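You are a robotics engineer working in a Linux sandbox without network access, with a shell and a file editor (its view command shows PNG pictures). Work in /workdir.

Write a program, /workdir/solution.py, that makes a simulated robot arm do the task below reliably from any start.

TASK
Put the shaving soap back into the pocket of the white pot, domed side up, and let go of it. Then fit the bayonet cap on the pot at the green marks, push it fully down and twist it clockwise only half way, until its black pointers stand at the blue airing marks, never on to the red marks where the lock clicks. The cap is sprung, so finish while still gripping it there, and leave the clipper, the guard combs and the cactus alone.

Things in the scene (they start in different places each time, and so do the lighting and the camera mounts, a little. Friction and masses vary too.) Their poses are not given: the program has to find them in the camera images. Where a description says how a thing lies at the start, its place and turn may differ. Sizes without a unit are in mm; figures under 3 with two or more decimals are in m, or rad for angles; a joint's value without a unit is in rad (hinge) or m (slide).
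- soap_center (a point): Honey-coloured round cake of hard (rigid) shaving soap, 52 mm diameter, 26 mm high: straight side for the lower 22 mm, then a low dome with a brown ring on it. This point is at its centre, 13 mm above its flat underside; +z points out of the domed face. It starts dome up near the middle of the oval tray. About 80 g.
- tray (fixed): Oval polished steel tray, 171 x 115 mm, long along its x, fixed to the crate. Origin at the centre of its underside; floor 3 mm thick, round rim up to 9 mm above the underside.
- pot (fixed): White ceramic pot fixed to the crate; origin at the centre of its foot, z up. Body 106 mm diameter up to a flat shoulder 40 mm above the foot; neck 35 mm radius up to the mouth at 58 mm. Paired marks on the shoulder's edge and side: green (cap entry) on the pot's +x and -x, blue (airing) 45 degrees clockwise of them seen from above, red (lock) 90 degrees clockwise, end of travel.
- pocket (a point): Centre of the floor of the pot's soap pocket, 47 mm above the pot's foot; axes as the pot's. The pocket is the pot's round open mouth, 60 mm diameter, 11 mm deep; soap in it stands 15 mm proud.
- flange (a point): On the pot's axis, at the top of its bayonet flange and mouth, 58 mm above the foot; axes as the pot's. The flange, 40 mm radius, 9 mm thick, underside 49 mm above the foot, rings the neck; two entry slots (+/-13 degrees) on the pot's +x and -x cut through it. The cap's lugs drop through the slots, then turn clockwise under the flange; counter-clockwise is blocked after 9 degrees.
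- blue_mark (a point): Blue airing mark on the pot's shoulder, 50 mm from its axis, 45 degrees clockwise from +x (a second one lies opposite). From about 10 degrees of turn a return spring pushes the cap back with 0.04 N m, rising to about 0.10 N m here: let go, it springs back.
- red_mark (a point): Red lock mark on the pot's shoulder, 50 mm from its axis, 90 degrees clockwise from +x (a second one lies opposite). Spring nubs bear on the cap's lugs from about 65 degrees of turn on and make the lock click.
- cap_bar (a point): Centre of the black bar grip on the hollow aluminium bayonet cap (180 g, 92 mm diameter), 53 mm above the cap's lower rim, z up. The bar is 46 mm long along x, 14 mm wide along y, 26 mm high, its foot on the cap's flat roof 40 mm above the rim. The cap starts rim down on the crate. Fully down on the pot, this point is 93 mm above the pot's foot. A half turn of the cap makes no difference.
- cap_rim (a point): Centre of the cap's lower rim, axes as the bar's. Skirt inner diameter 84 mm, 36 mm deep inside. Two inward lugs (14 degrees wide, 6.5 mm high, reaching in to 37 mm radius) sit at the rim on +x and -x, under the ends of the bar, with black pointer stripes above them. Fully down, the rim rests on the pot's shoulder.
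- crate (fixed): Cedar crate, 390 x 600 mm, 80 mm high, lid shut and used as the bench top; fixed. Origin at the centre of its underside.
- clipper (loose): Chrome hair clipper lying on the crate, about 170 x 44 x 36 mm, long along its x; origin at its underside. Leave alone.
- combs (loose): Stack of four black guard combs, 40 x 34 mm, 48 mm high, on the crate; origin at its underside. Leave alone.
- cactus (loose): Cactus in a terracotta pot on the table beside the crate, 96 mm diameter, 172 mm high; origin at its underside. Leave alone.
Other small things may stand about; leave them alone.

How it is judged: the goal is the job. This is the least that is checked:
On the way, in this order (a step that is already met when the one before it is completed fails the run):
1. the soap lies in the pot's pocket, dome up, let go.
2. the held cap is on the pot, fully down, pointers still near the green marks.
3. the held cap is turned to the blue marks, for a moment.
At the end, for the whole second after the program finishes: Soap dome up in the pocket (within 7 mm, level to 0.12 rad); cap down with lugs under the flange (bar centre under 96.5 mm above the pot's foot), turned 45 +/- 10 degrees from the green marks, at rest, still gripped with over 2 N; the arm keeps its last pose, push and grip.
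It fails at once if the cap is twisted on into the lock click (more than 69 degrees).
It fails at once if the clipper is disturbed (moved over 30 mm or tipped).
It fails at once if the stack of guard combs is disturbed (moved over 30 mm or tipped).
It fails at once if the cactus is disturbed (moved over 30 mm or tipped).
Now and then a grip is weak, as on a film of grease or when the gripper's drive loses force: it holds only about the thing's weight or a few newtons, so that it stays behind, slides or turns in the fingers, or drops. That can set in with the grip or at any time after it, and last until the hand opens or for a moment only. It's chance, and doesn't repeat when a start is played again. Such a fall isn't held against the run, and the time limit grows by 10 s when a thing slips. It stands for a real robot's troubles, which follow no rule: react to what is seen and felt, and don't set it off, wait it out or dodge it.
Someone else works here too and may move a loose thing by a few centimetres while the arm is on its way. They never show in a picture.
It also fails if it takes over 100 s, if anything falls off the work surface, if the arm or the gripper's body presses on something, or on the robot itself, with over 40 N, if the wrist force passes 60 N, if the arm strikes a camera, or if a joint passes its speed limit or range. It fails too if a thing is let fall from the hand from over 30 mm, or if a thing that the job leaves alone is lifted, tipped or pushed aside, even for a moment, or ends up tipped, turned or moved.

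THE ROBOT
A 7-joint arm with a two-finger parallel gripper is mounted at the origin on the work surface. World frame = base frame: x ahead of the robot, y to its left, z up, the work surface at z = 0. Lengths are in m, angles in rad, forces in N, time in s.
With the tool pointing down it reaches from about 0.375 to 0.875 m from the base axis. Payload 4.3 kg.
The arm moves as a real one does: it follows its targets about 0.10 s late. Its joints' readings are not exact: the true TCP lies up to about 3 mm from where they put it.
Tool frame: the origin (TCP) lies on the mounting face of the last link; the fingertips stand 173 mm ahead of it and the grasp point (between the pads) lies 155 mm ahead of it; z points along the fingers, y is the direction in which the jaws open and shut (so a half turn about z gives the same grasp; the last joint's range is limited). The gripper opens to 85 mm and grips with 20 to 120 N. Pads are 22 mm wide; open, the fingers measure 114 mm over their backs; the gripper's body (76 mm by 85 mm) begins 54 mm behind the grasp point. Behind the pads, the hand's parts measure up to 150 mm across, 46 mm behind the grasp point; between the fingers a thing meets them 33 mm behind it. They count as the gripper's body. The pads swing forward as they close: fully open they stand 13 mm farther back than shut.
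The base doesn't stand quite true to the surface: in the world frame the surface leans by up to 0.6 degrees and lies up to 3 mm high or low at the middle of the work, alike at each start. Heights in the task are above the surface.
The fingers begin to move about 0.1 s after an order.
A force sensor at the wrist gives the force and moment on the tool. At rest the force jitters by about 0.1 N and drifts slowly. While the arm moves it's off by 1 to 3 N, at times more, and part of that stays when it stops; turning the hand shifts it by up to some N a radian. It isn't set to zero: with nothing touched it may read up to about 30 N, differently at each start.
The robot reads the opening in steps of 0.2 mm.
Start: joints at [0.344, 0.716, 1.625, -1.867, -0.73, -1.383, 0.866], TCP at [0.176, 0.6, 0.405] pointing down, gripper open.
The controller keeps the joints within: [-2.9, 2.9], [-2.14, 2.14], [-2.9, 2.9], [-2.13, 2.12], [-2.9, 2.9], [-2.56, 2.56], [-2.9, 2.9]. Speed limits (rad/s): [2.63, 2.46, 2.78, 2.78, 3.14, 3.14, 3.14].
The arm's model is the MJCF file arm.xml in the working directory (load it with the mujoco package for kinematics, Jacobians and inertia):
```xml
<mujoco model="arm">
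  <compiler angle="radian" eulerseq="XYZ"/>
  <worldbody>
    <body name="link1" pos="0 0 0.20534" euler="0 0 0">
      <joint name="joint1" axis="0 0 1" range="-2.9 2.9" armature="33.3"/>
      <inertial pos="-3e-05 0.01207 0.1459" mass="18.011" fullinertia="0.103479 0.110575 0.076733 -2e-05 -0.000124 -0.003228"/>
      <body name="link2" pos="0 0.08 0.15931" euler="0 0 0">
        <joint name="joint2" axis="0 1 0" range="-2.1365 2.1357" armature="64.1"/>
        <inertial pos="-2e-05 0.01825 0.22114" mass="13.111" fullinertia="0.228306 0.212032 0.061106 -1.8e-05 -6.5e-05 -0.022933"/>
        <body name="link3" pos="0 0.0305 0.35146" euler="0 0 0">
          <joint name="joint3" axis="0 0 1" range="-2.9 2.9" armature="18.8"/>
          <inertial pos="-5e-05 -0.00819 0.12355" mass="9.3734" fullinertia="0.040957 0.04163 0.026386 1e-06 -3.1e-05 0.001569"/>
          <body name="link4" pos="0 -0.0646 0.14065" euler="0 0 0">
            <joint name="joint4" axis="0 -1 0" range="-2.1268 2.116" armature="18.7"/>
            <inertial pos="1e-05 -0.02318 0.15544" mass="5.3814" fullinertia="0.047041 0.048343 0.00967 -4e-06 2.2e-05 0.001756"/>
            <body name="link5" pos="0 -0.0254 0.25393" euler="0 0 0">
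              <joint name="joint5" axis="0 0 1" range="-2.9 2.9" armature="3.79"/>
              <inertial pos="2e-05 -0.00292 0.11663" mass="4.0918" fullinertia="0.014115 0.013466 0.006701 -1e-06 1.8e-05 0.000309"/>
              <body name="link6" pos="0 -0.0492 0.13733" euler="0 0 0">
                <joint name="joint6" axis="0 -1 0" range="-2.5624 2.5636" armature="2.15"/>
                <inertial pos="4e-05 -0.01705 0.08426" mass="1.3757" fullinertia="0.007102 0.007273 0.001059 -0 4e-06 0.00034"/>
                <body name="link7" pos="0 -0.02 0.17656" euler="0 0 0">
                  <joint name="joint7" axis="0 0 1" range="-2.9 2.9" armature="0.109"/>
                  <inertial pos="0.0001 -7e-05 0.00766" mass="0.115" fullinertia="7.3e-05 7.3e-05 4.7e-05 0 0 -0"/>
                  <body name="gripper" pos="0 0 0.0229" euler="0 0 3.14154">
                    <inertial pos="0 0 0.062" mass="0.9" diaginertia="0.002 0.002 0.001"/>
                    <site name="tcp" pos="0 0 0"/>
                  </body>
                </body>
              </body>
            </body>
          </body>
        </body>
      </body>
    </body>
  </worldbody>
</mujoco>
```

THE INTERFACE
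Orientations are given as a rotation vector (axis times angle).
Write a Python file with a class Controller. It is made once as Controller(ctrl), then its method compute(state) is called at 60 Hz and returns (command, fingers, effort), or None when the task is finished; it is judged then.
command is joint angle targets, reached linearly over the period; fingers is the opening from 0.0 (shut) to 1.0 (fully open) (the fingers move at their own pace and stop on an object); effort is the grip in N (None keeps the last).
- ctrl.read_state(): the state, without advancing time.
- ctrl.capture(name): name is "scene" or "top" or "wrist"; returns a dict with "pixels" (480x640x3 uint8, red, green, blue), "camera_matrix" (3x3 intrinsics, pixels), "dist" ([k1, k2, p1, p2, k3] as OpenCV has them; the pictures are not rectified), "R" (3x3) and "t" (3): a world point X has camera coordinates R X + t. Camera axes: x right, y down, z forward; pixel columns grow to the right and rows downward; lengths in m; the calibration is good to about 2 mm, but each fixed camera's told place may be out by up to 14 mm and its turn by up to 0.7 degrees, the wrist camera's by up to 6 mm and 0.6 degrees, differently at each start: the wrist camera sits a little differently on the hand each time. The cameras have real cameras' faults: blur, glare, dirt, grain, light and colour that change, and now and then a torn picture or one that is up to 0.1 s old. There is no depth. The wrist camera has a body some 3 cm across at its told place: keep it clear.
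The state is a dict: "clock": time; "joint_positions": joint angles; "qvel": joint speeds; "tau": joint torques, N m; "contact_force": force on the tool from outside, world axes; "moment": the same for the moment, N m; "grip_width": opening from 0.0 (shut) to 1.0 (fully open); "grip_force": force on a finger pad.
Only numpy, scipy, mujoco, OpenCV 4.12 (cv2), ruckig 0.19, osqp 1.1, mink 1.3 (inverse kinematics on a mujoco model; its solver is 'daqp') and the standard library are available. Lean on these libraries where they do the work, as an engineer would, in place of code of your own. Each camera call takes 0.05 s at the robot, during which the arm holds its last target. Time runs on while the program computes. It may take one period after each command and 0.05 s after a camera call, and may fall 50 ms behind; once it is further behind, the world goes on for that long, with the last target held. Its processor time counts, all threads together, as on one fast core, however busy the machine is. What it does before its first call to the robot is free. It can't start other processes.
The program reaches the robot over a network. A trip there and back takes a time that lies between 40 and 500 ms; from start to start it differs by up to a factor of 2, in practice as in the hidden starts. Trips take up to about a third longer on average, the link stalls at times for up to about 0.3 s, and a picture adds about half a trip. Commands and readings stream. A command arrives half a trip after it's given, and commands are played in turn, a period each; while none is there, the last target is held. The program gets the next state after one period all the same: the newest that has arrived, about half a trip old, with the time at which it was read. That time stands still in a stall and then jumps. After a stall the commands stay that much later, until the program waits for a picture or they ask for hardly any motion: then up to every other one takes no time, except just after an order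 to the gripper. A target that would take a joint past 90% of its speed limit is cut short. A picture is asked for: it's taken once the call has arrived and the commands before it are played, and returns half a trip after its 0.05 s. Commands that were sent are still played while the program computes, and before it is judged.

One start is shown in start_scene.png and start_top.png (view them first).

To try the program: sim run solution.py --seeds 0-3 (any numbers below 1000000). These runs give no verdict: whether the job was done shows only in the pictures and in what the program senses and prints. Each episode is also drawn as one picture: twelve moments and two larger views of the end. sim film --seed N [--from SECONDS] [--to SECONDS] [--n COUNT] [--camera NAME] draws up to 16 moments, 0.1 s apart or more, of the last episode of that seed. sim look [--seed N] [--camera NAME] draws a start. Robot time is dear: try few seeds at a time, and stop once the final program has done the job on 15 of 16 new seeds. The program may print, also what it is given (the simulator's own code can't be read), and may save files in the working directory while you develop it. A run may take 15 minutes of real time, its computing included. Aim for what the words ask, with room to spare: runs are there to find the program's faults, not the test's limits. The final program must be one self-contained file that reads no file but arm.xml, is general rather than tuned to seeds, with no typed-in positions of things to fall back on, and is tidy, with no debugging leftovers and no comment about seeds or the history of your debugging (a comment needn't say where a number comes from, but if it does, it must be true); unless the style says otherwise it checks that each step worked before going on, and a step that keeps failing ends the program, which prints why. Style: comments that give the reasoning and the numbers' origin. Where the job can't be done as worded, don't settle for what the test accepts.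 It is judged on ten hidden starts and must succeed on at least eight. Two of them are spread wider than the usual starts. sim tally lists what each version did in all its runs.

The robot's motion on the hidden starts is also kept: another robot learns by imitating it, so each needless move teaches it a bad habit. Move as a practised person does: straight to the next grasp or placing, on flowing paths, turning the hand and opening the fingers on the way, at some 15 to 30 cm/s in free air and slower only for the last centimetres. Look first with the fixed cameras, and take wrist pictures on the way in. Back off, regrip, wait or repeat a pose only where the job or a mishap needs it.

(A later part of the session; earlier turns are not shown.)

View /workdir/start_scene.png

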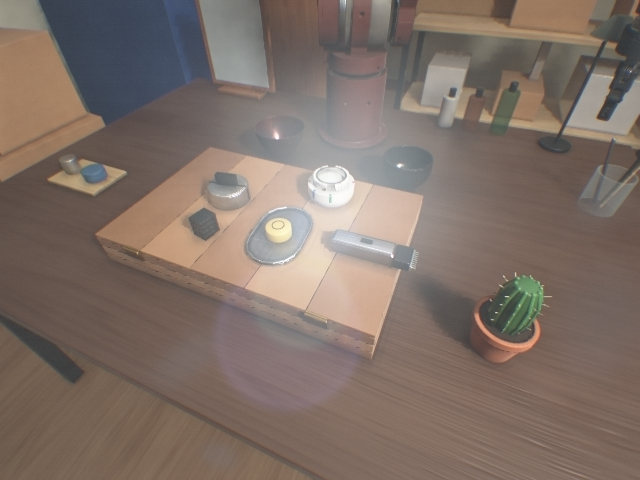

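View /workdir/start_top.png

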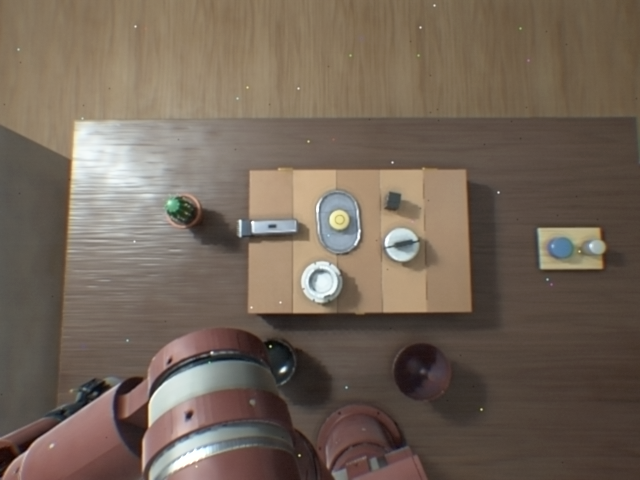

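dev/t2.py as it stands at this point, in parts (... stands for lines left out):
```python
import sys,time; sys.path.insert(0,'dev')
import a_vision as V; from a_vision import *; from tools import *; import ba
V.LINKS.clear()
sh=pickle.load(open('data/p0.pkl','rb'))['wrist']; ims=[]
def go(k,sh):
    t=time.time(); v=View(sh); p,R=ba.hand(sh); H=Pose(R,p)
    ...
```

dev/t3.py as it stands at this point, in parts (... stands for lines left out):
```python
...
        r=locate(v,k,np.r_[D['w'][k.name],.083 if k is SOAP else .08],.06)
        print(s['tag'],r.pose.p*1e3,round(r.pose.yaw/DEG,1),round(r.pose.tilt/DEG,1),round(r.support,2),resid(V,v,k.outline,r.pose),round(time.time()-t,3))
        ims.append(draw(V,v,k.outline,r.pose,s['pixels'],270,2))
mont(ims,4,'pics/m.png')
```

```bash
cd /workdir; cat > solution.py <<'E'
"""Put the soap into the pot, fit the bayonet cap and hold it at the airing marks.

The top camera gives rough places. On the way in to each grasp or placing, one
wrist picture is matched against the thing's outline, which is good to about half
a millimetre once the camera's true seat on the hand has been found from the
finger pads in the same pictures. The link is too slow for force control, so the
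arm moves by sight and uses touch only for the cap's last millimetres and to
notice mishaps. The job is a generator that yields once per control period.
"""
import collections
import itertools

import cv2
import mink
import mujoco
import numpy as np
import ruckig

cv2.setNumThreads(1)

MM = 1e-3
DEG = np.pi / 180
DT = 1 / 60

# ---- From the task's description. Heights are above each thing's foot. ---------
CRATE_TOP = 80 * MM
TRAY_FLOOR, TRAY_LENGTH, TRAY_WIDTH = 3 * MM, 171 * MM, 115 * MM
SOAP_R, SOAP_H = 26 * MM, 26 * MM
POT_R, SHOULDER, POCKET, MOUTH = 53 * MM, 40 * MM, 47 * MM, 58 * MM
MARK_R = 50 * MM
CAP_R, CAP_ROOF, BAR_TOP = 46 * MM, 40 * MM, 66 * MM
BAR_LENGTH, BAR_WIDTH = 46 * MM, 14 * MM
AIRING_TURN = -45 * DEG                     # clockwise seen from above
JAW_SPAN, PAD_WIDTH = 85 * MM, 22 * MM
TIP_SHUT, TIP_SWING = 173 * MM, 13 * MM

# ---- Where edges show in wrist pictures, fitted to views from several sides. ---
SOAP_PROFILE = ((26 * MM, 2.4 * MM), (26 * MM, 20 * MM))    # (radius, height) corners
RING_R, RING_H, RING_WIDTH = 12 * MM, 25.5 * MM, 2.2 * MM   # brown ring on the dome
POT_PROFILE = ((53 * MM, 37 * MM), (53 * MM, 40 * MM))
DOT_R, DOT_H = 2.3 * MM, 41 * MM                            # the marks' coloured dots
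ROOF_R, ROOF_H = 43.9 * MM, 39.4 * MM                       # bevel of the cap's roof
POINTER_WIDTH = 4.2 * MM
BAR_BEVEL = 0.4 * MM
PAD_END = 158.2 * MM    # an open pad's visible end; set by touching the pocket's floor

# ---- Motion --------------------------------------------------------------------
# (speed, acceleration, jerk). The servo strays some 4 mm per m/s^2 (measured), so
# the closer a move ends to contact, the softer it brakes.
TRAVEL = (.28, .7, 2.5)
LIFT = (.20, .7, 3.)
REACH = (.12, .4, 1.5)
INSERT = (.035, .1, .5)
RECOIL = (.08, 1., 10.)
TWIST = (.16, .4, 1.5)
TURN_ARM = .2           # m of path that a radian of turn counts as: 1.4 rad/s at most
NEAREST = .42           # paths bow out to this radius; joint 4 runs out at 0.375 m
YAW_RANGE = 2.6         # joint 7 is about bearing - yaw + 0.1 and ends at 2.9
# Heights above the crate. The tallest things are the bar (66) and the potted soap (73).
HOVER = {"soap": 72 * MM, "cap": 92 * MM}   # open fingertips, for the picture before a grasp
CARRY = {"soap": 78 * MM, "cap": 85 * MM}   # the carried thing's foot: low, in case it drops
# Fingertips above the thing's foot when gripping. On the soap that is 3 mm clear of
# the pot's mouth and leaves 8 mm of straight side. On the bar it leaves 10 mm to the
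# roof, so that a cap that jams slides in the fingers instead of loading the wrist.
GRIP_HEIGHT = {"soap": 14 * MM, "cap": 50 * MM}
CARRY_GRIP, TWIST_GRIP = 20., 50.           # N; the lightest grip is the softest fuse
WEAK_GRIP = 10.                             # N; half of the least that is ever asked for
TOUCH, JAM, BUMP = 5., 8., 20.              # N; the sensor errs by up to 3 N in motion
SEAT_PUSH, SEAT_PEAK = 8., 20.              # N on the cap: steady, and allowed on arrival
TRIES = 4

# Weights on (red, green, blue) that make a part brighter than what borders it.
LIGHT = np.array([1, 1, 1]) / 3
YELLOW = np.array([0, 1, -1.])
NEUTRAL = np.array([-.6, 0, 1.])            # white or steel against cedar, lit or shaded
MARKS = (np.array([-.7, 1, -.5]), np.array([-1, -.2, 1]), np.array([.8, -.5, -.5]))
ANY = np.zeros(3)                           # unknown background: any change counts
# Share of an outline that must lie on edges: at once, and as the best of three pictures.
CLEAR, PASSABLE = .7, .5
FIXED = 1e-5                                # spread of an axis that a fit may not move


# ==== Geometry ==================================================================

class Pose:
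    """A rigid frame: rotation matrix R and origin p."""

    def __init__(self, R, p):
        self.R, self.p = np.array(R, float), np.array(p, float)

    @classmethod
    def upright(cls, p, yaw=0.):
        return cls(np.eye(3), p).nudged([0, 0, 0, 0, 0, yaw])

    def __matmul__(self, other):
        return Pose(self.R @ other.R, self.p + self.R @ other.p)

    def inverse(self):
        return Pose(self.R.T, -self.R.T @ self.p)

    def apply(self, points):
        return points @ self.R.T + self.p

    def nudged(self, step):
        """This frame moved by (shift, rotation vector) along its own axes."""
        return self @ Pose(cv2.Rodrigues(np.array(step[3:], float))[0], step[:3])

    @property
    def yaw(self):
        return np.arctan2(self.R[1, 0], self.R[0, 0])

    @property
    def pitch(self):
        return -np.arcsin(self.R[2, 0])

    @property
    def tilt(self):
        return np.arccos(min(1., abs(self.R[2, 2])))


FLIP = Pose(np.diag([1, -1, -1]), np.zeros(3))      # z up to z down


def hand_pose(target):
    """The tool frame for a target (x, y, z, yaw, pitch about the jaws' axis)."""
    return Pose.upright(target[:3], target[3]).nudged([0, 0, 0, 0, target[4], 0]) @ FLIP


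def tip_reach(width):
    """The fingertips' distance from the TCP; the pads swing on an arc as they close."""
    return TIP_SHUT - TIP_SWING * (max(0., width - 8 * MM) / (JAW_SPAN - 8 * MM)) ** 2


def polar(radius, angle, z=0.):
    return np.stack(np.broadcast_arrays(radius * np.cos(angle), radius * np.sin(angle), z), -1)


def box(*ranges):
    return np.array(list(itertools.product(*ranges)), float)


def wrap(angle, period=2 * np.pi):
    return (angle + period / 2) % period - period / 2


def apart(a, b):
    """Level distance between two places."""
    return np.hypot(a[0] - b[0], a[1] - b[1])


def yaws_in_range(yaw, place, then_turn=0.):
    """The half-turn twins of a yaw that joint 7 can reach at a place, and turn on from."""
    bearing = np.arctan2(place[1], place[0])
    twins = wrap(yaw, np.pi) + np.pi * np.arange(-2, 3)
    return twins[np.maximum(abs(twins - bearing), abs(twins + then_turn - bearing)) < YAW_RANGE]


# ==== Pictures ==================================================================

class View:
    """One picture and the pose of the camera that took it."""

    def __init__(self, shot):
        # The median removes hot pixels, the blur most of the grain.
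        clean = cv2.medianBlur(np.ascontiguousarray(shot["pixels"]), 3)
        self.image = cv2.GaussianBlur(clean.astype(np.float32), (5, 5), .8)
        self.K, self.dist = np.asarray(shot["camera_matrix"]), np.asarray(shot["dist"])
        self.camera = Pose(shot["R"], shot["t"]).inverse()
        self.blocked = np.zeros(self.image.shape[:2], np.uint8)
        self.hand = None

    def project(self, points):
        """World points to pixels: OpenCV's lens model, without its costly Jacobian."""
        local = (points - self.camera.p) @ self.camera.R
        x, y = local[..., 0] / local[..., 2], local[..., 1] / local[..., 2]
        k1, k2, p1, p2, k3 = self.dist
        r2 = np.minimum(x * x + y * y, 1.)      # the polynomial folds back far outside the picture
        radial = 1 + r2 * (k1 + r2 * (k2 + r2 * k3))
        u = x * radial + 2 * p1 * x * y + p2 * (r2 + 2 * x * x)
        v = y * radial + 2 * p2 * x * y + p1 * (r2 + 2 * y * y)
        return np.stack([self.K[0, 0] * u + self.K[0, 2], self.K[1, 1] * v + self.K[1, 2]], -1)

    def colours(self, pixels):
        return cv2.remap(self.image, pixels.astype(np.float32), None, cv2.INTER_LINEAR,
                         borderMode=cv2.BORDER_REPLICATE)

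    def shows(self, pixels):
        """Which of an (n, m, 2) array of pixels are in the picture and not blocked."""
        return cv2.remap(self.blocked, pixels.astype(np.float32), None, cv2.INTER_NEAREST,
                         borderValue=1) == 0

    def block(self, points):
        """Ignore what lies behind the convex hull of these world points, and 4 px around."""
        hull = cv2.convexHull(np.round(self.project(points)).astype(np.int32))
        cv2.fillConvexPoly(self.blocked, hull, 1)
        cv2.polylines(self.blocked, [hull], True, 1, 8)

    def block_fingers(self, width):
        tip = tip_reach(width)
        for side in (-1, 1):
            pad = box((-PAD_WIDTH / 2, PAD_WIDTH / 2), side * (width / 2 + np.array([0, 12 * MM])),
                      (tip - 40 * MM, tip))
            links = box((-18 * MM, 18 * MM), side * np.array([width / 4, 70 * MM]), (80 * MM, tip - 45 * MM))
            self.block(self.hand.apply(pad))
            self.block(self.hand.apply(links))

    def block_thing(self, kind, pose):
        angles = np.linspace(0, 2 * np.pi, 36, endpoint=False)
        self.block(pose.apply(np.vstack([polar(kind.radius, angles, z) for z in (0, kind.side)])))


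# ==== Rough search, in a picture redrawn as a map ===============================

class Plan:
    """A picture redrawn on the level plane at height z (rows along x, columns along y)."""

    def __init__(self, view, centre, half, z, step):
        axes = [c + np.arange(-h, h + step / 2, step) for c, h in zip(centre, np.broadcast_to(half, 2))]
        x, y = np.meshgrid(*axes, indexing="ij")
        self.grid = np.stack([x, y, np.full_like(x, z)], -1)
        self.step = step
        pixels = view.project(self.grid)
        self.seen = view.shows(pixels).astype(np.float32)
        # In logarithms, contrasts don't change with exposure or white balance.
        red, green, blue = cv2.split(np.log(view.colours(pixels) + 10))
        self.light = (red + green + blue) / 3
        self.grey = blue - red
        self.green = green - red
        self.yellow = np.minimum(green, red) - blue
        channels = cv2.merge([.5 * self.light, 1.5 * self.grey, 1.5 * self.green])
        along_x, along_y = (cv2.Sobel(channels, -1, k, 1 - k, scale=1 / 8) for k in (0, 1))
        xx, yy, xy = (np.einsum("ijc,ijc->ij", a, b) * self.seen
                      for a, b in ((along_x, along_x), (along_y, along_y), (along_x, along_y)))
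        # Edge direction as a doubled angle; slopes under 3 % a cell count for little.
        self.edges = (xx - yy) / (xx + yy + .03 ** 2), 2 * xy / (xx + yy + .03 ** 2)

    def ring(self, inner, outer):
        """An averaging kernel over a ring, and the bearing of each of its cells."""
        cells = np.arange(-int(outer / self.step) - 1, int(outer / self.step) + 2)
        r = np.hypot(cells[:, None], cells)
        kernel = np.clip(outer / self.step - r + .5, 0, 1) * np.clip(r - inner / self.step + .5, 0, 1)
        return kernel / kernel.sum(), np.arctan2(cells, cells[:, None])

    def mean(self, channel, inner, outer):
        kernel, _ = self.ring(inner, outer)
        seen = 1. if self.seen.all() else cv2.filter2D(self.seen, -1, kernel) + 1e-4
        return cv2.filter2D(channel * self.seen, -1, kernel) / seen

    def stands_out(self, channel, radius):
        """By how much a disc at each place exceeds its surroundings."""
        return (self.mean(channel, -1, radius - 4 * MM)
                - self.mean(channel, radius + 5 * MM, radius + 14 * MM)).clip(0, .6)

    def roundness(self, radius):
        """How well the edges around each place follow a circle, 0..1."""
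        kernel, bearing = self.ring(radius - 2.5 * MM, radius + 2.5 * MM)
        return (cv2.filter2D(self.edges[0], -1, kernel * np.cos(2 * bearing))
                + cv2.filter2D(self.edges[1], -1, kernel * np.sin(2 * bearing))).clip(0)

    def near(self, place, radius):
        return np.hypot(self.grid[..., 0] - place[0], self.grid[..., 1] - place[1]) < radius

    def peaks(self, score, count):
        """The highest separate peaks of a score map, as (x and y, score)."""
        score, found = score.copy(), []
        for _ in range(count):
            index = np.unravel_index(score.argmax(), score.shape)
            found.append((self.grid[index][:2], score[index]))
            score[self.near(self.grid[index], 25 * MM)] = 0
        return found


def soap_score(plan):
    # Cedar is as short of blue as the soap, but redder; the cactus is greener but dark.
    colour = plan.yellow + .5 * np.minimum(plan.green, 0) + .3 * plan.light
    return plan.roundness(SOAP_R) * plan.stands_out(colour, SOAP_R)


def pot_score(plan):
    return plan.roundness(POT_R) * plan.stands_out(plan.grey + .5 * plan.light, POT_R)


def cap_score(plan):
    dark_bar = plan.mean(plan.light, 26 * MM, 42 * MM) - plan.mean(plan.light, -1, 12 * MM)
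    return plan.roundness(CAP_R) * plan.stands_out(plan.grey, CAP_R) * dark_bar.clip(0, .4)


def cap_yaw(view, foot):
    """The turn at which the bar and its pointers cover the darkest pixels."""
    yaws = np.arange(0, 180, 2) * DEG
    r = np.arange(-42, 43, 2) * MM
    points = foot + polar(r, yaws[:, None], np.where(abs(r) < BAR_LENGTH / 2, BAR_TOP, CAP_ROOF))
    return yaws[(view.colours(view.project(points)) @ LIGHT).mean(1).argmin()]


def mark_places(yaw=0.):
    """Centres of the green, blue and red dots, in shape (..., colour, side, xyz)."""
    angles = AIRING_TURN * np.arange(3)[:, None] + np.array([0, np.pi])
    return polar(MARK_R, np.asarray(yaw)[..., None, None] + angles, DOT_H)


def pot_yaw(view, foot):
    """The turn at which the dots' places show the dots' colours best."""
    yaws = np.arange(0, 180, 1.5) * DEG
    score = 0
    for k, colour in enumerate(MARKS):
        pixels = view.project(foot + mark_places(yaws)[:, k])
        tint = view.colours(pixels) @ colour
        score = score + ((tint - np.median(tint)).clip(0) * view.shows(pixels)).sum(1)
    return yaws[score.argmax()]


def clutter_map(plan, soap, pot):
    """0..1 for each cell of the top plan: something other than cedar, tray or soap is there."""
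    steel = np.median(plan.grey[plan.near(pot, POT_R)])
    cedar = np.median(plan.grey[plan.near(pot, POT_R + 25 * MM) & ~plan.near(pot, POT_R + 5 * MM)])
    clutter = np.clip(2 * (plan.grey - cedar) / max(steel - cedar, .05) - .5, 0, 1)
    clutter[plan.near(soap, SOAP_R + 5 * MM)] = 1

    def off_tray(places, centre, yaw):
        """Distance outside the tray, taken as a stadium."""
        offset, axis = places - centre, polar(1., yaw)[:2]
        straight = (TRAY_LENGTH - TRAY_WIDTH) / 2
        spine = np.clip(offset @ axis, -straight, straight)[..., None] * axis
        return np.linalg.norm(offset - spine, axis=-1) - TRAY_WIDTH / 2

    around = plan.near(soap, .13)
    places, vote = plan.grid[around][::5, :2], clutter[around][::5] - .5
    guesses = [(soap + along * polar(1., yaw)[:2], yaw)
               for yaw in np.arange(0, 180, 12) * DEG for along in np.arange(-30, 31, 10) * MM]
    tray = max(guesses, key=lambda guess: vote[off_tray(places, *guess) < 0].sum())
    return clutter * (off_tray(plan.grid[..., :2], *tray) > 3 * MM)


# ==== Exact poses, from outlines ================================================

# An outline is a list of edges in the thing's own frame, as seen from `eye`. Each sample
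# has a tangent and a direction out of the part that is the brighter one in `colour`.
Edge = collections.namedtuple("Edge", "points tangents outward colour")
Fit = collections.namedtuple("Fit", "pose support parts")


def arc(radius, z, colour, angles, centre=(0, 0, 0)):
    return Edge(polar(radius, angles, z) + centre, polar(1., angles + np.pi / 2),
                polar(1., angles), colour)


def line(start, end, outward, colour, count):
    points = np.linspace(start, end, count)
    return Edge(points, np.tile(points[1] - points[0], (count, 1)),
                np.tile(np.array(outward, float), (count, 1)), colour)


def turned_edge(eye, profile, colour, angles):
    """A round body's outline: at each bearing, the profile's corner that sticks out most."""
    radius, z = np.transpose(profile)
    corner = ((radius - (polar(1., angles) @ eye)[:, None]) / (eye[2] - z)).argmax(1)
    return arc(radius[corner], z[corner], colour, angles)


def soap_outline(eye):
    angles = np.arange(0, 360, 5) * DEG
    return [turned_edge(eye, SOAP_PROFILE, YELLOW, angles),
            arc(RING_R - RING_WIDTH / 2, RING_H, LIGHT, angles[::3]),
            arc(RING_R + RING_WIDTH / 2, RING_H, -LIGHT, angles[::3])]


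def behind_flange(points, eye):
    """Whether the flange (40 mm radius, and 3 mm to spare) hides these points of the pot."""
    share = (MOUTH - points[..., 2:]) / (eye[2] - points[..., 2:])
    return np.linalg.norm((points + share * (eye - points))[..., :2], axis=-1) < 43 * MM


def pot_body(eye):
    angles = np.arange(0, 360, 4) * DEG
    angles = angles[~behind_flange(polar(POT_R, angles, SHOULDER), eye)]
    return [turned_edge(eye, POT_PROFILE, NEUTRAL, angles)]


def pot_outline(eye):
    edges = pot_body(eye)
    for colour, pair in zip(MARKS, mark_places()):
        for centre in pair[~behind_flange(pair, eye)]:
            # Outwards the dot runs into its stripe on the pot's side.
            angles = np.arctan2(centre[1], centre[0]) + np.linspace(65, 295, 10) * DEG
            edges.append(arc(DOT_R, 0., colour, angles, centre))
    return edges


def cap_outline(eye):
    # The side and the bar's foot mirror their surroundings, so they are left out.
    edges = [arc(ROOF_R, ROOF_H, NEUTRAL, np.r_[10:171:5, 190:351:5] * DEG)]
    a, b, top = BAR_LENGTH / 2 - BAR_BEVEL, BAR_WIDTH / 2 - BAR_BEVEL, BAR_TOP - BAR_BEVEL
    for side in (-1, 1):
        if side * eye[1] < b:
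            edges.append(line([-a + 2 * MM, side * b, top], [a - 2 * MM, side * b, top],
                              [0, side, 0], -LIGHT, 16))
        if side * eye[0] > -a:      # else the bar hides this pointer
            for y in (-POINTER_WIDTH / 2, POINTER_WIDTH / 2):
                edges.append(line([side * 27 * MM, y, CAP_ROOF], [side * 42 * MM, y, CAP_ROOF],
                                  [0, y, 0], -LIGHT, 10))
    return edges


def hanging_cap_outline(eye):
    """Above the pot the rim shows too, against the white shoulder. It reveals a tilt."""
    angles = np.arctan2(eye[1], eye[0]) + np.linspace(-30, 30, 20) * DEG
    return cap_outline(eye) + [arc(CAP_R, 0., -NEUTRAL, angles)]


def pad_outline(eye):
    """End and far side of each fully open pad, in the tool frame, short of the round corners."""
    edges, x = [], -PAD_WIDTH / 2
    for y in (-JAW_SPAN / 2, JAW_SPAN / 2):
        edges.append(line([7 * MM, y, PAD_END], [-6 * MM, y, PAD_END], [0, 0, 1], ANY, 14))
        edges.append(line([x, y, PAD_END - 5 * MM], [x, y, PAD_END - 22 * MM], [-1, 0, 0], ANY, 14))
    return edges


class Probes:
    """An outline laid over a picture, with the edge strength across each visible sample."""

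    def __init__(self, view, outline, pose, reach):
        self.view, self.pose = view, pose
        edges = outline(pose.inverse().apply(view.camera.p))
        points, tangents, outward = (np.vstack([edge[i] for edge in edges]) for i in range(3))
        part = np.concatenate([np.full(len(edge.points), i) for i, edge in enumerate(edges)])
        pixels = view.project(pose.apply(points))
        along = view.project(pose.apply(points + 1e-4 * tangents)) - pixels
        normals = along[:, ::-1] * [1, -1] / np.linalg.norm(along, axis=1, keepdims=True)
        out = view.project(pose.apply(points + 1e-4 * outward)) - pixels
        normals *= np.sign(np.sum(normals * out, 1))[:, None]
        seen = view.shows(pixels[:, None])[:, 0]
        self.points, self.pixels, self.normals, self.part = (a[seen] for a in (points, pixels, normals, part))
        self.enough = seen.sum() >= 20
        if not self.enough:
            return
        self.offsets = np.arange(-reach, reach + .25, .5)
        across = np.arange(-reach - 1, reach + 1.25, .5)[None, :, None]
        rgb = view.colours(self.pixels[:, None] + across * self.normals[:, None])
        drop = rgb[:, :-4] - rgb[:, 4:]         # over 2 px
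        colour = np.array([edge.colour for edge in edges])[self.part]
        self.strength = np.where(colour.any(1)[:, None], np.einsum("nmc,nc->nm", drop, colour),
                                 np.linalg.norm(drop, axis=2) / np.sqrt(3))

    def jacobian(self):
        """Pixels that each sample moves across its edge, per unit on each of the six axes."""
        moved = (self.view.project(self.pose.nudged(1e-5 * axis).apply(self.points)) for axis in np.eye(6))
        return np.stack([np.sum((pixels - self.pixels) * self.normals, 1) / 1e-5 for pixels in moved], 1)

    def best_edges(self):
        """The offset of the best edge at each sample, and its clarity, 0..1."""
        nearness = 1 - .4 * (self.offsets / self.offsets[-1]) ** 2
        best = np.clip((self.strength * nearness).argmax(1), 1, len(self.offsets) - 2)
        left, top, right = (self.strength[np.arange(len(best)), best + k] for k in (-1, 0, 1))
        bend = np.minimum(left - 2 * top + right, -1e-6)
        offset = self.offsets[best] + .5 * np.clip(.5 * (left - right) / bend, -2, 2)
        return offset, np.clip((top - 2) / 5, 0, 1)     # a step of 2 grey levels may be grain


def slide(view, outline, pose, steps, reach=40):
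    """The one of these small steps from a pose that puts the outline on the most edges."""
    probes = Probes(view, outline, pose, reach)
    if not probes.enough:
        return pose
    # Saturate, so that many faint edges outvote a few glaring ones; blur for the steps' pitch.
    strength = probes.strength.clip(0)
    votes = cv2.GaussianBlur(strength / (strength + 10), (13, 1), 2.)
    index = np.round((steps @ probes.jacobian().T + reach) * 2).astype(int).clip(0, votes.shape[1] - 1)
    return pose.nudged(steps[votes[np.arange(len(votes)), index].sum(1).argmax()])


def fit(view, outline, pose, spread, reaches=(7, 4, 3)):
    """Pull an outline onto the picture's edges by robust least squares.

    `spread` is how far each of the six axes is expected to stray from `pose`. The
    support is the share of visible samples that end within 1.5 px of a clear edge;
    `parts` has the same for each edge of the outline.
    """
    start, stiffness = pose, np.diag(1 / np.square(spread))
    for reach in reaches:
        probes = Probes(view, outline, pose, reach)
        if not probes.enough:
            return Fit(start, 0., {})
        offset, clarity = probes.best_edges()
        J = probes.jacobian()
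        strayed = start.inverse() @ pose
        strayed = np.r_[strayed.p, cv2.Rodrigues(strayed.R)[0].ravel()]
        step = np.zeros(6)
        for scale in np.linspace(reach / 2, 1., 5):
            # Neighbouring samples err alike, so each counts as good to 1.5 px only.
            weight = clarity / (1 + ((offset - J @ step) / scale) ** 2) ** 2 / 1.5 ** 2
            step = np.linalg.solve(J.T * weight @ J + stiffness, J.T * weight @ offset - stiffness @ strayed)
        pose = pose.nudged(step)
    hit = clarity * (abs(offset - J @ step) < 1.5)
    return Fit(pose, hit.mean(), {i: hit[probes.part == i].mean() for i in np.unique(probes.part)})


# side: height of the straight side; disc: height at which the thing looks most like a disc.
Kind = collections.namedtuple("Kind", "name radius side disc width outline score")
SOAP = Kind("soap", SOAP_R, 22 * MM, 12 * MM, 2 * SOAP_R, soap_outline, soap_score)
POT = Kind("pot", POT_R, SHOULDER, 38 * MM, None, pot_outline, pot_score)
CAP = Kind("cap", CAP_R, 38 * MM, CAP_ROOF, BAR_WIDTH, cap_outline, cap_score)


def locate(view, kind, foot, within, heights=(0.,), tilt=.3 * DEG):
    """Find a thing within `within` of `foot`, standing at one of these heights above it."""
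    best = Fit(Pose.upright(foot), 0., {})
    for z in foot[2] + np.array(heights):
        plan = Plan(view, foot[:2], within + kind.radius + 5 * MM, z + kind.disc, 2 * MM)
        for place, _ in plan.peaks(kind.score(plan) * plan.near(foot, within), 2):
            pose = Pose.upright([*place, z])
            if kind is POT:     # the dots are small: centre the body before looking for them
                pose = fit(view, pot_body, pose, [5 * MM] * 3 + [FIXED] * 3, (10, 5)).pose
                pose = Pose.upright(pose.p, pot_yaw(view, pose.p))
            elif kind is CAP:
                pose = Pose.upright(pose.p, cap_yaw(view, pose.p))
            found = fit(view, kind.outline, pose, [8 * MM] * 3 + [tilt, tilt, 5 * DEG], (10, 6, 4, 3))
            best = max(best, found, key=lambda f: f.support)
            if best.support > CLEAR:
                return best
    return best


def locate_held(view, kind, expected):
    """Find the held thing. Between flat pads it can slide along x and z and turn about y."""
    outline = hanging_cap_outline if kind is CAP else kind.outline
    to_pads = Pose.upright([0, 0, GRIP_HEIGHT[kind.name] + 5 * MM])

    def refine(pose, turn):
        return fit(view, outline, pose, [2 * MM, .7 * MM, 2 * MM, FIXED, turn, .5 * DEG])

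    best = refine(expected, FIXED)
    if best.support > .8:
        return best
    slides = box(np.arange(-8, 9) * MM, [0], np.arange(-10, 11, 2) * MM, [0], [0], [0])
    for pitch in np.array([0, -4, 4, -9, 9, -15, 15, -22, 22]) * DEG:
        turned = (expected @ to_pads).nudged([0, 0, 0, 0, pitch, 0]) @ to_pads.inverse()
        found = refine(slide(view, outline, turned, slides), 3 * DEG)
        if found.support > best.support + .05:      # a slip must explain clearly more
            best = found
    return best


# ==== Arm and paths =============================================================

class Arm:
    """Kinematics. The spare freedom is used up by holding joint 3 at a given angle."""

    def __init__(self):
        model = mujoco.MjModel.from_xml_path("arm.xml")
        self.read, self.solved = mink.Configuration(model), mink.Configuration(model)
        self.reach = mink.FrameTask("tcp", "site", position_cost=1., orientation_cost=.5)
        self.posture = mink.PostureTask(model, [1e-3, 1e-3, .1, 1e-3, 1e-3, 1e-3, 1e-3])
        self.limits = [mink.ConfigurationLimit(model, min_distance_from_limits=.02)]

    def tcp(self, joints):
        self.read.update(np.asarray(joints))
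        site = self.read.data.site("tcp")
        return Pose(site.xmat.reshape(3, 3), site.xpos)

    def solve(self, joints, pose, elbow):
        self.solved.update(joints)
        self.reach.set_target(mink.SE3.from_rotation_and_translation(mink.SO3.from_matrix(pose.R), pose.p))
        self.posture.set_target(np.r_[joints[:2], elbow, joints[3:]])
        for _ in range(2):
            step = mink.solve_ik(self.solved, [self.reach, self.posture], 1., "daqp", limits=self.limits)
            self.solved.integrate_inplace(step, 1.)
        return self.solved.q


def progress(distance, limits, end_speed=0.):
    """The share of a jerk-limited stroke that is done after each period."""
    if distance < .02 * MM:
        return np.ones(1)
    job = ruckig.InputParameter(1)
    job.target_position, job.target_velocity = [distance], [end_speed]
    job.max_velocity, job.max_acceleration, job.max_jerk = ([limit] for limit in limits)
    stroke = ruckig.Trajectory(1)
    ruckig.Ruckig(1).calculate(job, stroke)
    times = np.minimum(DT * np.arange(1, stroke.duration / DT + 1), stroke.duration)
    return np.array([stroke.at_time(t)[0][0] for t in times]) / distance


def level_stroke(start, goal, limits):
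    """Shifts from `start` that bring all but the height to `goal`, keeping off the base."""
    change = (goal - start) * [1, 1, 0, 1, 1]
    nearest = min(NEAREST, np.hypot(*start[:2]), np.hypot(*goal[:2]))
    middle = (start + goal)[:2] / 2

    def shifts(share, bow):
        shift = share[:, None] * change
        shift[:, :2] += (4 * bow * share * (1 - share))[:, None] * middle / np.hypot(*middle)
        return shift

    for bow in np.arange(0, .3, .01):
        curve = start[:2] + shifts(np.linspace(0, 1, 21), bow)[:, :2]
        if np.linalg.norm(curve, axis=1).min() > nearest - 5 * MM:
            break
    length = np.linalg.norm(np.diff(curve, axis=0), axis=1).sum()
    return shifts(progress(max(length, TURN_ARM * abs(change[3:]).max()), limits), bow)


def upright_stroke(rise, limits, end_speed=0.):
    return progress(abs(rise), limits, end_speed)[:, None] * [0, 0, rise, 0, 0]


def flowing_path(start, goal, clear, across=TRAVEL, down=LIFT, slack=10 * MM, end_speed=0.):
    """Up, across and down as one curve: the three strokes overlap in time.

    Below the height `clear` the path keeps within `slack` of being straight above
    its start or its goal.
    """
    level = level_stroke(start, goal, across)
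    # A turn counts by how far it moves the fingers or the cap's lugs.
    gone = np.hypot(level[:, 0], level[:, 1]) + 40 * MM * abs(level[:, 3:]).sum(1)
    top = max(start[2], goal[2], clear + 5 * MM if gone[-1] > slack else 0)
    up, fall = upright_stroke(top - start[2], LIFT), upright_stroke(goal[2] - top, down, end_speed)
    level_at = max(0, np.sum(start[2] + up[:, 2] < clear) - np.sum(gone < slack))
    fall_at = max(len(up) - 1, level_at + np.sum(gone < gone[-1] - slack) - np.sum(top + fall[:, 2] > clear))
    if end_speed:
        fall_at = max(fall_at, level_at + len(level) - len(fall))
    ticks = np.arange(max(len(up), level_at + len(level), fall_at + len(fall)))
    path = np.tile(start, (len(ticks), 1))
    for begin, stroke in ((0, up), (level_at, level), (fall_at, fall)):
        path[begin:] += stroke[np.minimum(ticks[begin:] - begin, len(stroke) - 1)]
    return path


# ==== The job ===================================================================

class Mishap(Exception):
    """A step went wrong, and may be tried again from where the arm now is."""


class Hopeless(Exception):
    """The job can't be finished."""


class Controller:
    def __init__(self, ctrl):
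        self.ctrl, self.arm = ctrl, Arm()
        self.state = ctrl.read_state()
        self.joints = np.array(self.state["joint_positions"])
        tcp = self.arm.tcp(self.joints)
        self.target = np.r_[tcp.p, tcp.yaw, 0.]
        self.elbow = self.joints[2]
        self.opening, self.effort = JAW_SPAN, CARRY_GRIP
        self.rest_force = np.array(self.state["contact_force"])
        self.lag = 0.                   # s from a command to the reading of its effect
        self.mount = None               # the wrist camera's told pose in the tool frame
        self.mount_errors = []          # what each picture of the open pads says about it
        self.top = self.clutter = None
        self.crate = CRATE_TOP
        self.places = {}                # name -> the best known pose of the thing's foot
        self.pot_is_exact = False
        self.strayed = set()            # things that have slipped or fallen, to lie anyhow
        self.held = self.grip = None    # what is in the hand, and its pose in the tool frame
        self.jammed = False             # the last lowering met something early
        self.steps = self.job()

    def compute(self, state):
        self.state = state
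        try:
            next(self.steps)
        except StopIteration:
            return None
        self.joints = self.arm.solve(self.joints, hand_pose(self.target), self.elbow)
        return self.joints, self.opening / JAW_SPAN, self.effort

    def job(self):
        try:
            self.survey()
            yield from self.persist(self.stow_soap, "putting the soap in the pocket")
            yield from self.persist(self.fit_cap, "fitting the cap")
        except Hopeless as reason:
            print(f"Stopped: {reason}.")

    def persist(self, step, name):
        for _ in range(TRIES):
            try:
                return (yield from step())
            except Mishap as mishap:
                print(f"{self.state['clock']:.1f} s, {name}: {mishap}.")
        raise Hopeless(f"{name} failed {TRIES} times")

    # ---- Senses ----

    @property
    def tcp(self):
        return self.arm.tcp(self.state["joint_positions"])

    @property
    def width(self):
        return self.state["grip_width"] * JAW_SPAN

    @property
    def force(self):
        return np.asarray(self.state["contact_force"]) - self.rest_force

    def capture(self, name):
        before = self.state["clock"]
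        view = View(self.ctrl.capture(name))
        self.state = self.ctrl.read_state()
        return view, self.state["clock"] - before

    def survey(self):
        """Rough places from the top camera, and the wrist camera's seat, before moving."""
        for _ in range(3):
            view, _ = self.capture("top")
            if self.read_top(view):
                break
        else:
            raise Hopeless("the top camera doesn't show the soap, the pot and the cap")
        view, duration = self.capture("wrist")
        # A picture takes 0.05 s and one and a half trips; the servo adds 0.1 s to a trip.
        self.lag = (duration - .05) / 1.5 + .1
        self.mount = self.tcp.inverse() @ view.camera
        self.prepare(view)

    def read_top(self, view):
        """Search all that the arm can reach ahead of it. False if something isn't clear."""
        plan = self.top = Plan(view, (.58, 0.), (.32, .5), CRATE_TOP + SHOULDER, 2.5 * MM)
        free = plan.near((0, 0), .9) & ~plan.near((0, 0), .34)
        # The cap first: its bar is unmistakable, and it would otherwise pass for the pot.
        for kind, z in ((CAP, CRATE_TOP), (POT, CRATE_TOP), (SOAP, CRATE_TOP + TRAY_FLOOR)):
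            (place, score), (_, rival) = plan.peaks(kind.score(plan) * free, 2)
            if score <= 1.3 * rival:
                return False
            free &= ~plan.near(place, kind.radius + SOAP_R)
            self.places[kind.name] = Pose.upright([*place, z])
        cap = self.places["cap"].p
        self.places["cap"] = Pose.upright(cap, cap_yaw(view, cap))
        self.clutter = clutter_map(plan, self.places["soap"].p[:2], self.places["pot"].p[:2])
        return True

    def prepare(self, view):
        """Put a wrist view's camera where it really sits, and mask the fingers.

        The told seat is out by up to 6 mm. Shifting the camera until the pads appear
        where they are also cancels its turn error at about the depth of a grasp.
        """
        view.hand = view.camera @ self.mount.inverse()
        if self.width > JAW_SPAN - .3 * MM:
            shifts = np.arange(-7, 8) * MM
            pose = slide(view, pad_outline, view.hand, box(shifts, shifts, shifts[1::2], [0], [0], [0]))
            pads = fit(view, pad_outline, pose, [5 * MM] * 3 + [FIXED] * 3)
            if pads.support > CLEAR and min(pads.parts.values()) > .4:
                self.mount_errors.append((view.hand.inverse() @ pads.pose).p)
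        if self.mount_errors:
            view.camera.p -= view.hand.R @ np.median(self.mount_errors, axis=0)
        view.block_fingers(self.width)
        return view

    def look(self, read):
        """Wrist pictures, until `read` finds all it looks for. Returns the hand's pose and its fits.

        One picture is enough unless it is torn or glaring.
        """
        yield from self.wait(.2)        # the arm trails by 0.1 s, and a picture may be as old
        tries = []
        for _ in range(3):
            view = self.prepare(self.capture("wrist")[0])
            fits = read(view)
            tries.append((min(found.support for found in fits), view.hand, fits))
            if tries[-1][0] > CLEAR:
                break
            yield
        return max(tries, key=lambda entry: entry[0])[1:]

    def zero_force(self):
        self.rest_force = np.array(self.state["contact_force"])

    # ---- Moves ----

    def wait(self, seconds):
        for _ in range(round(seconds / DT)):
            yield

    def wait_for_news(self, seconds=0.):
        """Hold until the readings show the last command's effect, and `seconds` more."""
        until = self.state["clock"] + self.lag + seconds
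        while self.state["clock"] < until:
            yield

    def still_held(self):
        """While the fingers are on the thing, keep track of where it is."""
        if self.width < self.held.width - 6 * MM:
            return False
        self.places[self.held.name] = self.tcp @ self.grip
        return True

    def lose_hold(self, why):
        name = self.held.name
        self.strayed.add(name)
        self.held, self.jammed, self.opening = None, False, JAW_SPAN
        return Mishap(f"the {name} {why}")

    def follow(self, path, limit=BUMP, elbows=None):
        """Play a path; stop if the load is lost, and draw back if the force passes `limit`."""
        for k, target in enumerate(path):
            if self.held and not self.still_held():
                mishap = self.lose_hold("slipped out of the fingers")
                # Brake along the path within 0.3 s.
                for at in k - 1 + np.cumsum(np.linspace(1, 0, 18)):
                    self.target = np.array([np.interp(at, range(len(path)), axis) for axis in path.T])
                    yield
                raise mishap
            if np.linalg.norm(self.force) > limit:
                yield from self.recoil()
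                raise Mishap("the hand met something")
            self.target = target.copy()
            if elbows is not None:
                self.elbow = elbows[k]
            yield

    def recoil(self):
        """Back to just above where the contact was felt."""
        start, goal = self.target, np.r_[self.tcp.p + [0, 0, 3 * MM], self.target[3:]]
        self.jammed = self.held is not None
        for share in progress(np.linalg.norm(goal - start), RECOIL):
            self.target = start + share * (goal - start)
            yield
        yield from self.wait_for_news(.2)

    def travel(self, goal, clear):
        path = flowing_path(self.target, goal, clear)
        # The arm starts with its elbow out sideways, where it can't reach in close.
        # The first swing brings the elbow upright.
        way = np.cumsum(np.linalg.norm(np.diff(path, axis=0, prepend=[self.target])[:, :3], axis=1))
        yield from self.follow(path, elbows=self.elbow * (1 - way / max(way[-1], .3)))

    def hovering(self, place, height, yaw):
        """The target that puts the open fingertips this high above the crate."""
        return np.r_[place[:2], self.crate + height + tip_reach(JAW_SPAN), yaw, 0.]

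    def holding_at(self, foot, yaw):
        """The target that puts the held thing upright at `foot`, with the hand at this yaw."""
        hanging = hand_pose(np.r_[0, 0, 0, yaw, 0]) @ self.grip
        lean = np.arctan2(hanging.R[:, 2] @ polar(1., yaw), hanging.R[2, 2])
        target = np.r_[0, 0, 0, yaw, -lean]
        target[:3] = foot - hand_pose(target).apply(self.grip.p)
        return target

    def on_pot(self, height):
        return self.places["pot"].p + [0, 0, height]

    def grasp_yaw(self, kind):
        """The yaw to take a thing with: little turning, and room for the fingers."""
        place, now = self.places[kind.name], self.target[3]
        if kind is CAP:
            entries = yaws_in_range(self.places["pot"].yaw, self.places["pot"].p, AIRING_TURN)
            return min(yaws_in_range(place.yaw, place.p), key=lambda y: abs(y - now) + abs(entries - y).min())
        near = self.top.near(place.p, 85 * MM)
        offsets, clutter = self.top.grid[near] - place.p, self.clutter[near]

        def cost(yaw):
            # The fingers' backs reach 57 mm out; the rest of this strip is a margin.
            strip = (abs(offsets @ polar(1., yaw)) < 25 * MM) & (abs(offsets @ polar(1., yaw + np.pi / 2)) > SOAP_R)
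            return clutter[strip].mean() + .08 * abs(yaw - now)

        bearing = np.arctan2(place.p[1], place.p[0])
        return min((y for y in now + np.arange(-12, 13) * 15 * DEG if abs(y - bearing) < YAW_RANGE), key=cost)

    # ---- Steps ----

    def sight(self, kind):
        """Go above a loose thing with the hand open and find its exact pose."""
        name, lost = kind.name, kind.name in self.strayed
        self.opening = JAW_SPAN
        if lost:
            # It lies on the crate, on the tray's rim or on the pot.
            foot = np.r_[self.places[name].p[:2], self.crate]
            heights = [0, 20 * MM, SHOULDER, MOUTH]
            if apart(foot, self.places["pot"].p) < POT_R:
                heights.reverse()
            search = dict(within=.1, heights=heights, tilt=6 * DEG)
            hover, yaw = MOUTH + kind.side + 35 * MM, self.target[3]
        else:
            foot = np.r_[self.places[name].p[:2], self.crate + (TRAY_FLOOR if kind is SOAP else 0)]
            # The top camera's error, and a push by the other worker.
            search = dict(within=.08)
            hover, yaw = HOVER[name], self.grasp_yaw(kind)
        for higher in (0., .15):        # from higher up the picture takes in more
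            goal = self.hovering(foot, hover + higher, yaw)
            # From afar keep high until over the crate: the cactus may be on the way.
            far = self.target[2] > goal[2] + 40 * MM
            yield from self.travel(goal, goal[2] + (20 * MM if far else -5 * MM))
            _, (found,) = yield from self.look(lambda view: [locate(view, kind, foot, **search)])
            self.zero_force()
            if found.support > PASSABLE:
                break
            search["within"] = .22
        else:
            raise Hopeless(f"the {name} isn't to be seen the right way up on the crate")
        if not self.mount_errors:
            raise Mishap("the pads don't show, so the wrist camera's seat is unknown")
        if kind is SOAP and max(found.parts.get(1, 0), found.parts.get(2, 0)) < .3:
            raise Hopeless("the soap lies dome down, and this program can't turn it over")
        self.places[name] = found.pose
        if kind is SOAP and not lost:
            self.crate = found.pose.p[2] - TRAY_FLOOR

    def grasp(self, kind):
        """Come down on a sighted thing, narrowing the fingers on the way, and grip it."""
        pose = self.places[kind.name]
        spot = pose.apply(np.array([0, 0, GRIP_HEIGHT[kind.name]]))
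        yaw = self.target[3]
        if kind is CAP or kind.name in self.strayed or apart(spot, self.target) > 30 * MM:
            yaw = self.grasp_yaw(kind)
        goal = np.r_[spot + [0, 0, tip_reach(kind.width)], yaw, 0.]
        self.opening, self.effort = kind.width + 20 * MM, CARRY_GRIP
        top = pose.p[2] + (SOAP_H if kind is SOAP else BAR_TOP)
        clear = top + 8 * MM + tip_reach(self.opening)
        yield from self.follow(flowing_path(self.target, goal, clear, LIFT, REACH, 3 * MM), JAM)
        self.opening = 0.
        # The fingers start after 0.1 s and close at some 130 mm/s.
        yield from self.wait_for_news(.25)
        for _ in range(20):
            if self.state["grip_force"] > WEAK_GRIP:
                break
            yield
        self.held = kind
        if abs(self.width - kind.width) > 4 * MM:
            raise self.lose_hold("wasn't caught squarely")
        if self.state["grip_force"] < WEAK_GRIP:
            raise self.lose_hold("is gripped only weakly")
        # Closing has centred the thing between the pads and squared it to them.
        hand = hand_pose(self.target) @ FLIP
        local = hand.inverse() @ pose
        lean = np.arctan2(local.R[0, 2], local.R[2, 2]) if kind.name in self.strayed else 0.
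        self.grip = FLIP @ Pose.upright(local.p * [1, 0, 1]).nudged([0, 0, 0, 0, lean, 0])

    def carry_to_pot(self, yaw):
        """Bring the held thing above the pot; measure both in one picture, so that errors cancel."""
        kind, pot = self.held, self.places["pot"]
        foot = np.r_[pot.p[:2], self.crate]
        goal = self.holding_at(foot + [0, 0, CARRY[kind.name]], yaw)
        yield from self.travel(goal, goal[2] - 8 * MM)

        def read(view):
            held = locate_held(view, kind, view.hand @ self.grip)
            view.block_thing(kind, held.pose)
            if self.pot_is_exact:       # little of it shows now, so only trim its pose
                spread = [.5 * MM, .5 * MM, .2 * MM, FIXED, FIXED, .4 * DEG]
                return held, fit(view, pot_outline, pot, spread)
            return held, locate(view, POT, foot, .06)

        hand, (held, seen) = yield from self.look(read)
        if not self.still_held():
            raise self.lose_hold("slipped out of the fingers")
        self.zero_force()
        if seen.support > PASSABLE:
            self.places["pot"] = seen.pose
        elif not self.pot_is_exact:
            raise Mishap("the pot doesn't show")
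        if held.support > PASSABLE:
            self.grip = hand.inverse() @ held.pose
        else:
            self.jammed = True          # unseen, it may have shifted: feel the way in

    def creep_speed(self):
        """As fast as keeps the force under SEAT_PEAK by the time a touch is known and answered."""
        return SEAT_PEAK / (self.stiffness() * self.lag)

    def stiffness(self):
        """N/m downwards: 30 N/mm measured at 0.55 m, more on a shorter lever."""
        return 30e3 * (.55 / np.hypot(*self.target[:2])) ** 1.5

    def creep(self, lowest):
        """Go down until a touch is felt; False if there is none by the height `lowest`."""
        clock, stalled = self.state["clock"], 0
        while self.target[2] > lowest and self.force[2] < TOUCH:
            if not self.still_held():
                raise self.lose_hold("slipped out of the fingers")
            stalled = stalled + 1 if self.state["clock"] == clock else 0
            clock = self.state["clock"]
            if stalled < 3:             # don't push on blind while the link stalls
                self.target[2] -= self.creep_speed() * DT
            yield
        until = self.state["clock"] + self.lag
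        while self.force[2] < TOUCH and self.state["clock"] < until:
            yield
        return self.force[2] >= TOUCH

    def lower(self, goal, depth, end_speed=0.):
        """Down to a goal that lies `depth` inside the pot's mouth, lined up before entering."""
        mouth = goal[2] + depth
        if self.jammed:
            above = np.r_[goal[:2], mouth + 2 * MM, goal[3:]]
            yield from self.follow(flowing_path(self.target, above, mouth + 8 * MM, REACH, INSERT, MM), JAM)
            if (yield from self.creep(mouth - 2 * MM)):
                yield from self.recoil()
                raise Mishap(f"the {self.held.name} catches on the pot's mouth")
        clear = min(self.target[2] - 6 * MM, mouth + 8 * MM)
        yield from self.follow(flowing_path(self.target, goal, clear, REACH, INSERT, MM, end_speed), JAM)
        self.jammed = False

    def soap_in_pocket(self):
        soap, floor = self.places["soap"], self.on_pot(POCKET)
        # The pocket leaves 4 mm of play; on its wall the soap would stand 5 mm higher or more.
        return apart(soap.p, floor) < 5 * MM and abs(soap.p[2] - floor[2]) < 3.5 * MM and soap.tilt < 6 * DEG

    def stow_soap(self):
        if not self.held:
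            yield from self.sight(SOAP)
            if not ("soap" in self.strayed and self.soap_in_pocket()):
                yield from self.grasp(SOAP)
        if self.held:
            place = self.places["pot"].p
            yaw = min(yaws_in_range(self.target[3], place), key=lambda y: abs(y - self.target[3]))
            bearing = np.arctan2(place[1], place[0])
            yaw = np.clip(self.target[3], bearing - YAW_RANGE, bearing + YAW_RANGE)
            yield from self.carry_to_pot(yaw)
            # Let go 1 mm above the floor: the heights are good to about that, and the arm is stiff.
            yield from self.lower(self.holding_at(self.on_pot(POCKET + MM), yaw), MOUTH - POCKET - MM)
            self.held, self.opening = None, JAW_SPAN
            yield from self.wait(.25)   # the fingers are off the soap by then
            goal = self.hovering(self.on_pot(0), HOVER["cap"], yaw)
            yield from self.travel(goal, goal[2] - 20 * MM)

        # With the hand open the whole pot shows: check the soap and take the pot's pose for the cap.
        def read(view):
            soap = locate(view, SOAP, self.on_pot(POCKET), .03, tilt=4 * DEG)
            view.block_thing(SOAP, soap.pose)
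            return soap, locate(view, POT, self.on_pot(0), .03)

        _, (soap, pot) = yield from self.look(read)
        self.zero_force()
        self.strayed.add("soap")
        if min(soap.support, pot.support) < PASSABLE:
            raise Mishap("it doesn't show in the pot")
        self.places.update(soap=soap.pose, pot=Pose.upright(pot.pose.p, pot.pose.yaw))
        self.pot_is_exact = True
        if not self.soap_in_pocket():
            raise Mishap("it doesn't lie flat in the pocket")

    def cap_is_down(self, cap):
        """The flange leaves the skirt 2 mm of play, and the lugs have 2.5 mm under it."""
        seat = self.on_pot(SHOULDER)
        return apart(cap.p, seat) < 4 * MM and abs(cap.p[2] - seat[2]) < 3 * MM

    def cap_turn(self, cap):
        """From the green marks; of the half-turn twins, the one around the bayonet's travel."""
        return AIRING_TURN + wrap(cap.yaw - self.places["pot"].yaw - AIRING_TURN, np.pi)

    def look_at_cap(self):
        """Measure the held cap on the pot against the marks beside it."""
        def read(view):
            cap = locate_held(view, CAP, view.hand @ self.grip, )
            return [cap]

        hand, (cap,) = yield from self.look(read)
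        if cap.support > PASSABLE:
            self.grip = hand.inverse() @ cap.pose
        return hand @ self.grip

    def twist(self, turn):
        """Turn the hand about the held cap's own axis, so that the cap stays centred."""
        start = self.target.copy()
        axis = hand_pose(start).apply(self.grip.p)
        angles = turn * progress(TURN_ARM * abs(turn), TWIST)
        path = [np.r_[Pose.upright(axis, a).apply(start[:3] - axis), start[3] + a, start[4]] for a in angles]
        for self.target in path:
            yield

    def fit_cap(self):
        down = False
        if not self.held:
            yield from self.sight(CAP)
            down = self.cap_is_down(self.places["cap"])     # its lugs may be under the flange
            yield from self.grasp(CAP)
        if not down:
            pot = self.places["pot"]
            entry = min(yaws_in_range(pot.yaw, pot.p, AIRING_TURN), key=lambda y: abs(y - self.target[3]))
            yield from self.carry_to_pot(entry)
            entry -= self.cap_turn(hand_pose(self.target) @ self.grip)
            goal = self.holding_at(self.on_pot(SHOULDER + 1.5 * MM), entry)
            yield from self.lower(goal, MOUTH - SHOULDER - 1.5 * MM, self.creep_speed())

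        # Push it down. The shoulder is due after 1.5 mm; a cap that isn't felt by 4 mm slides in the grip.
        if not (yield from self.creep(self.target[2] - 4 * MM)):
            raise self.lose_hold("slides in the fingers instead of taking the push")
        self.target[2] = self.tcp.p[2] - SEAT_PUSH / self.stiffness()
        self.effort = TWIST_GRIP
        yield from self.wait(.2)

        for _ in range(2):
            yield from self.twist(AIRING_TURN - self.cap_turn(hand_pose(self.target) @ self.grip))
            cap = yield from self.look_at_cap()
            firm = self.state["grip_force"] > WEAK_GRIP and abs(self.width - BAR_WIDTH) < 2.5 * MM
            if not (firm and self.cap_is_down(cap)):
                break
            if abs(self.cap_turn(cap) - AIRING_TURN) < 3 * DEG:
                print(f"Done: the cap is held {-self.cap_turn(cap) / DEG:.1f} degrees from the green marks.")
                return
        # Ease the spring before letting go, rather than have the cap snap back.
        yield from self.twist(-self.cap_turn(hand_pose(self.target) @ self.grip))
        raise self.lose_hold("isn't held firmly down at the blue marks")
E
python - <<'E'
s=open('/workdir/solution.py').read()
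s=s.replace("""            yaw = min(yaws_in_range(self.target[3], place), key=lambda y: abs(y - self.target[3]))
""","")
open('/workdir/solution.py','w').write(s)
E
cat > dev/t4.py <<'E'
import sys,time; sys.path.insert(0,'dev'); sys.path.insert(0,'.')
import solution as V; from solution import *; from tools import *
sh=pickle.load(open('data/p0.pkl','rb'))['top']; ims=[]
for k in range(10,34):
    sh['pixels']=cv2.imread(f'data/look/top_{k}.png')[...,::-1].copy()
    c=Controller.__new__(Controller); c.places={}; c.target=np.r_[0,0,0,1.285,0]; v=View(sh); t=time.time(); ok=c.read_top(v); t=time.time()-t
    pl=c.top; free=pl.near((0,0),.9)&~pl.near((0,0),.34); o=[]
    for kind in (CAP,POT,SOAP):
        (p,a),(_,b)=pl.peaks(kind.score(pl)*free,2); free&=~pl.near(p,kind.radius+SOAP_R); o+=[a,a/b]
    print(k,ok,round(t,3),np.array(o))
    im=v.colours(v.project(pl.grid))[...,::-1].astype(np.uint8).copy()
    if ok:
        im[...,0]=np.maximum(im[...,0],255*c.clutter); y=c.grasp_yaw(SOAP)
        px=lambda p:(int((p[1]+.5)/.0025),int((p[0]-.26)/.0025))
        s=c.places['soap'].p; d=polar(.057,y+np.pi/2); cv2.line(im,px(s-d),px(s+d),(0,0,255),2)
        s=c.places['cap']; d=polar(.06,s.yaw); cv2.line(im,px(s.p-d),px(s.p+d),(0,255,0),1); cv2.circle(im,px(c.places['pot'].p),22,(0,255,255))
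    ims.append(im)
mont(ims,4,'pics/m.png')
E
python dev/t4.py
```

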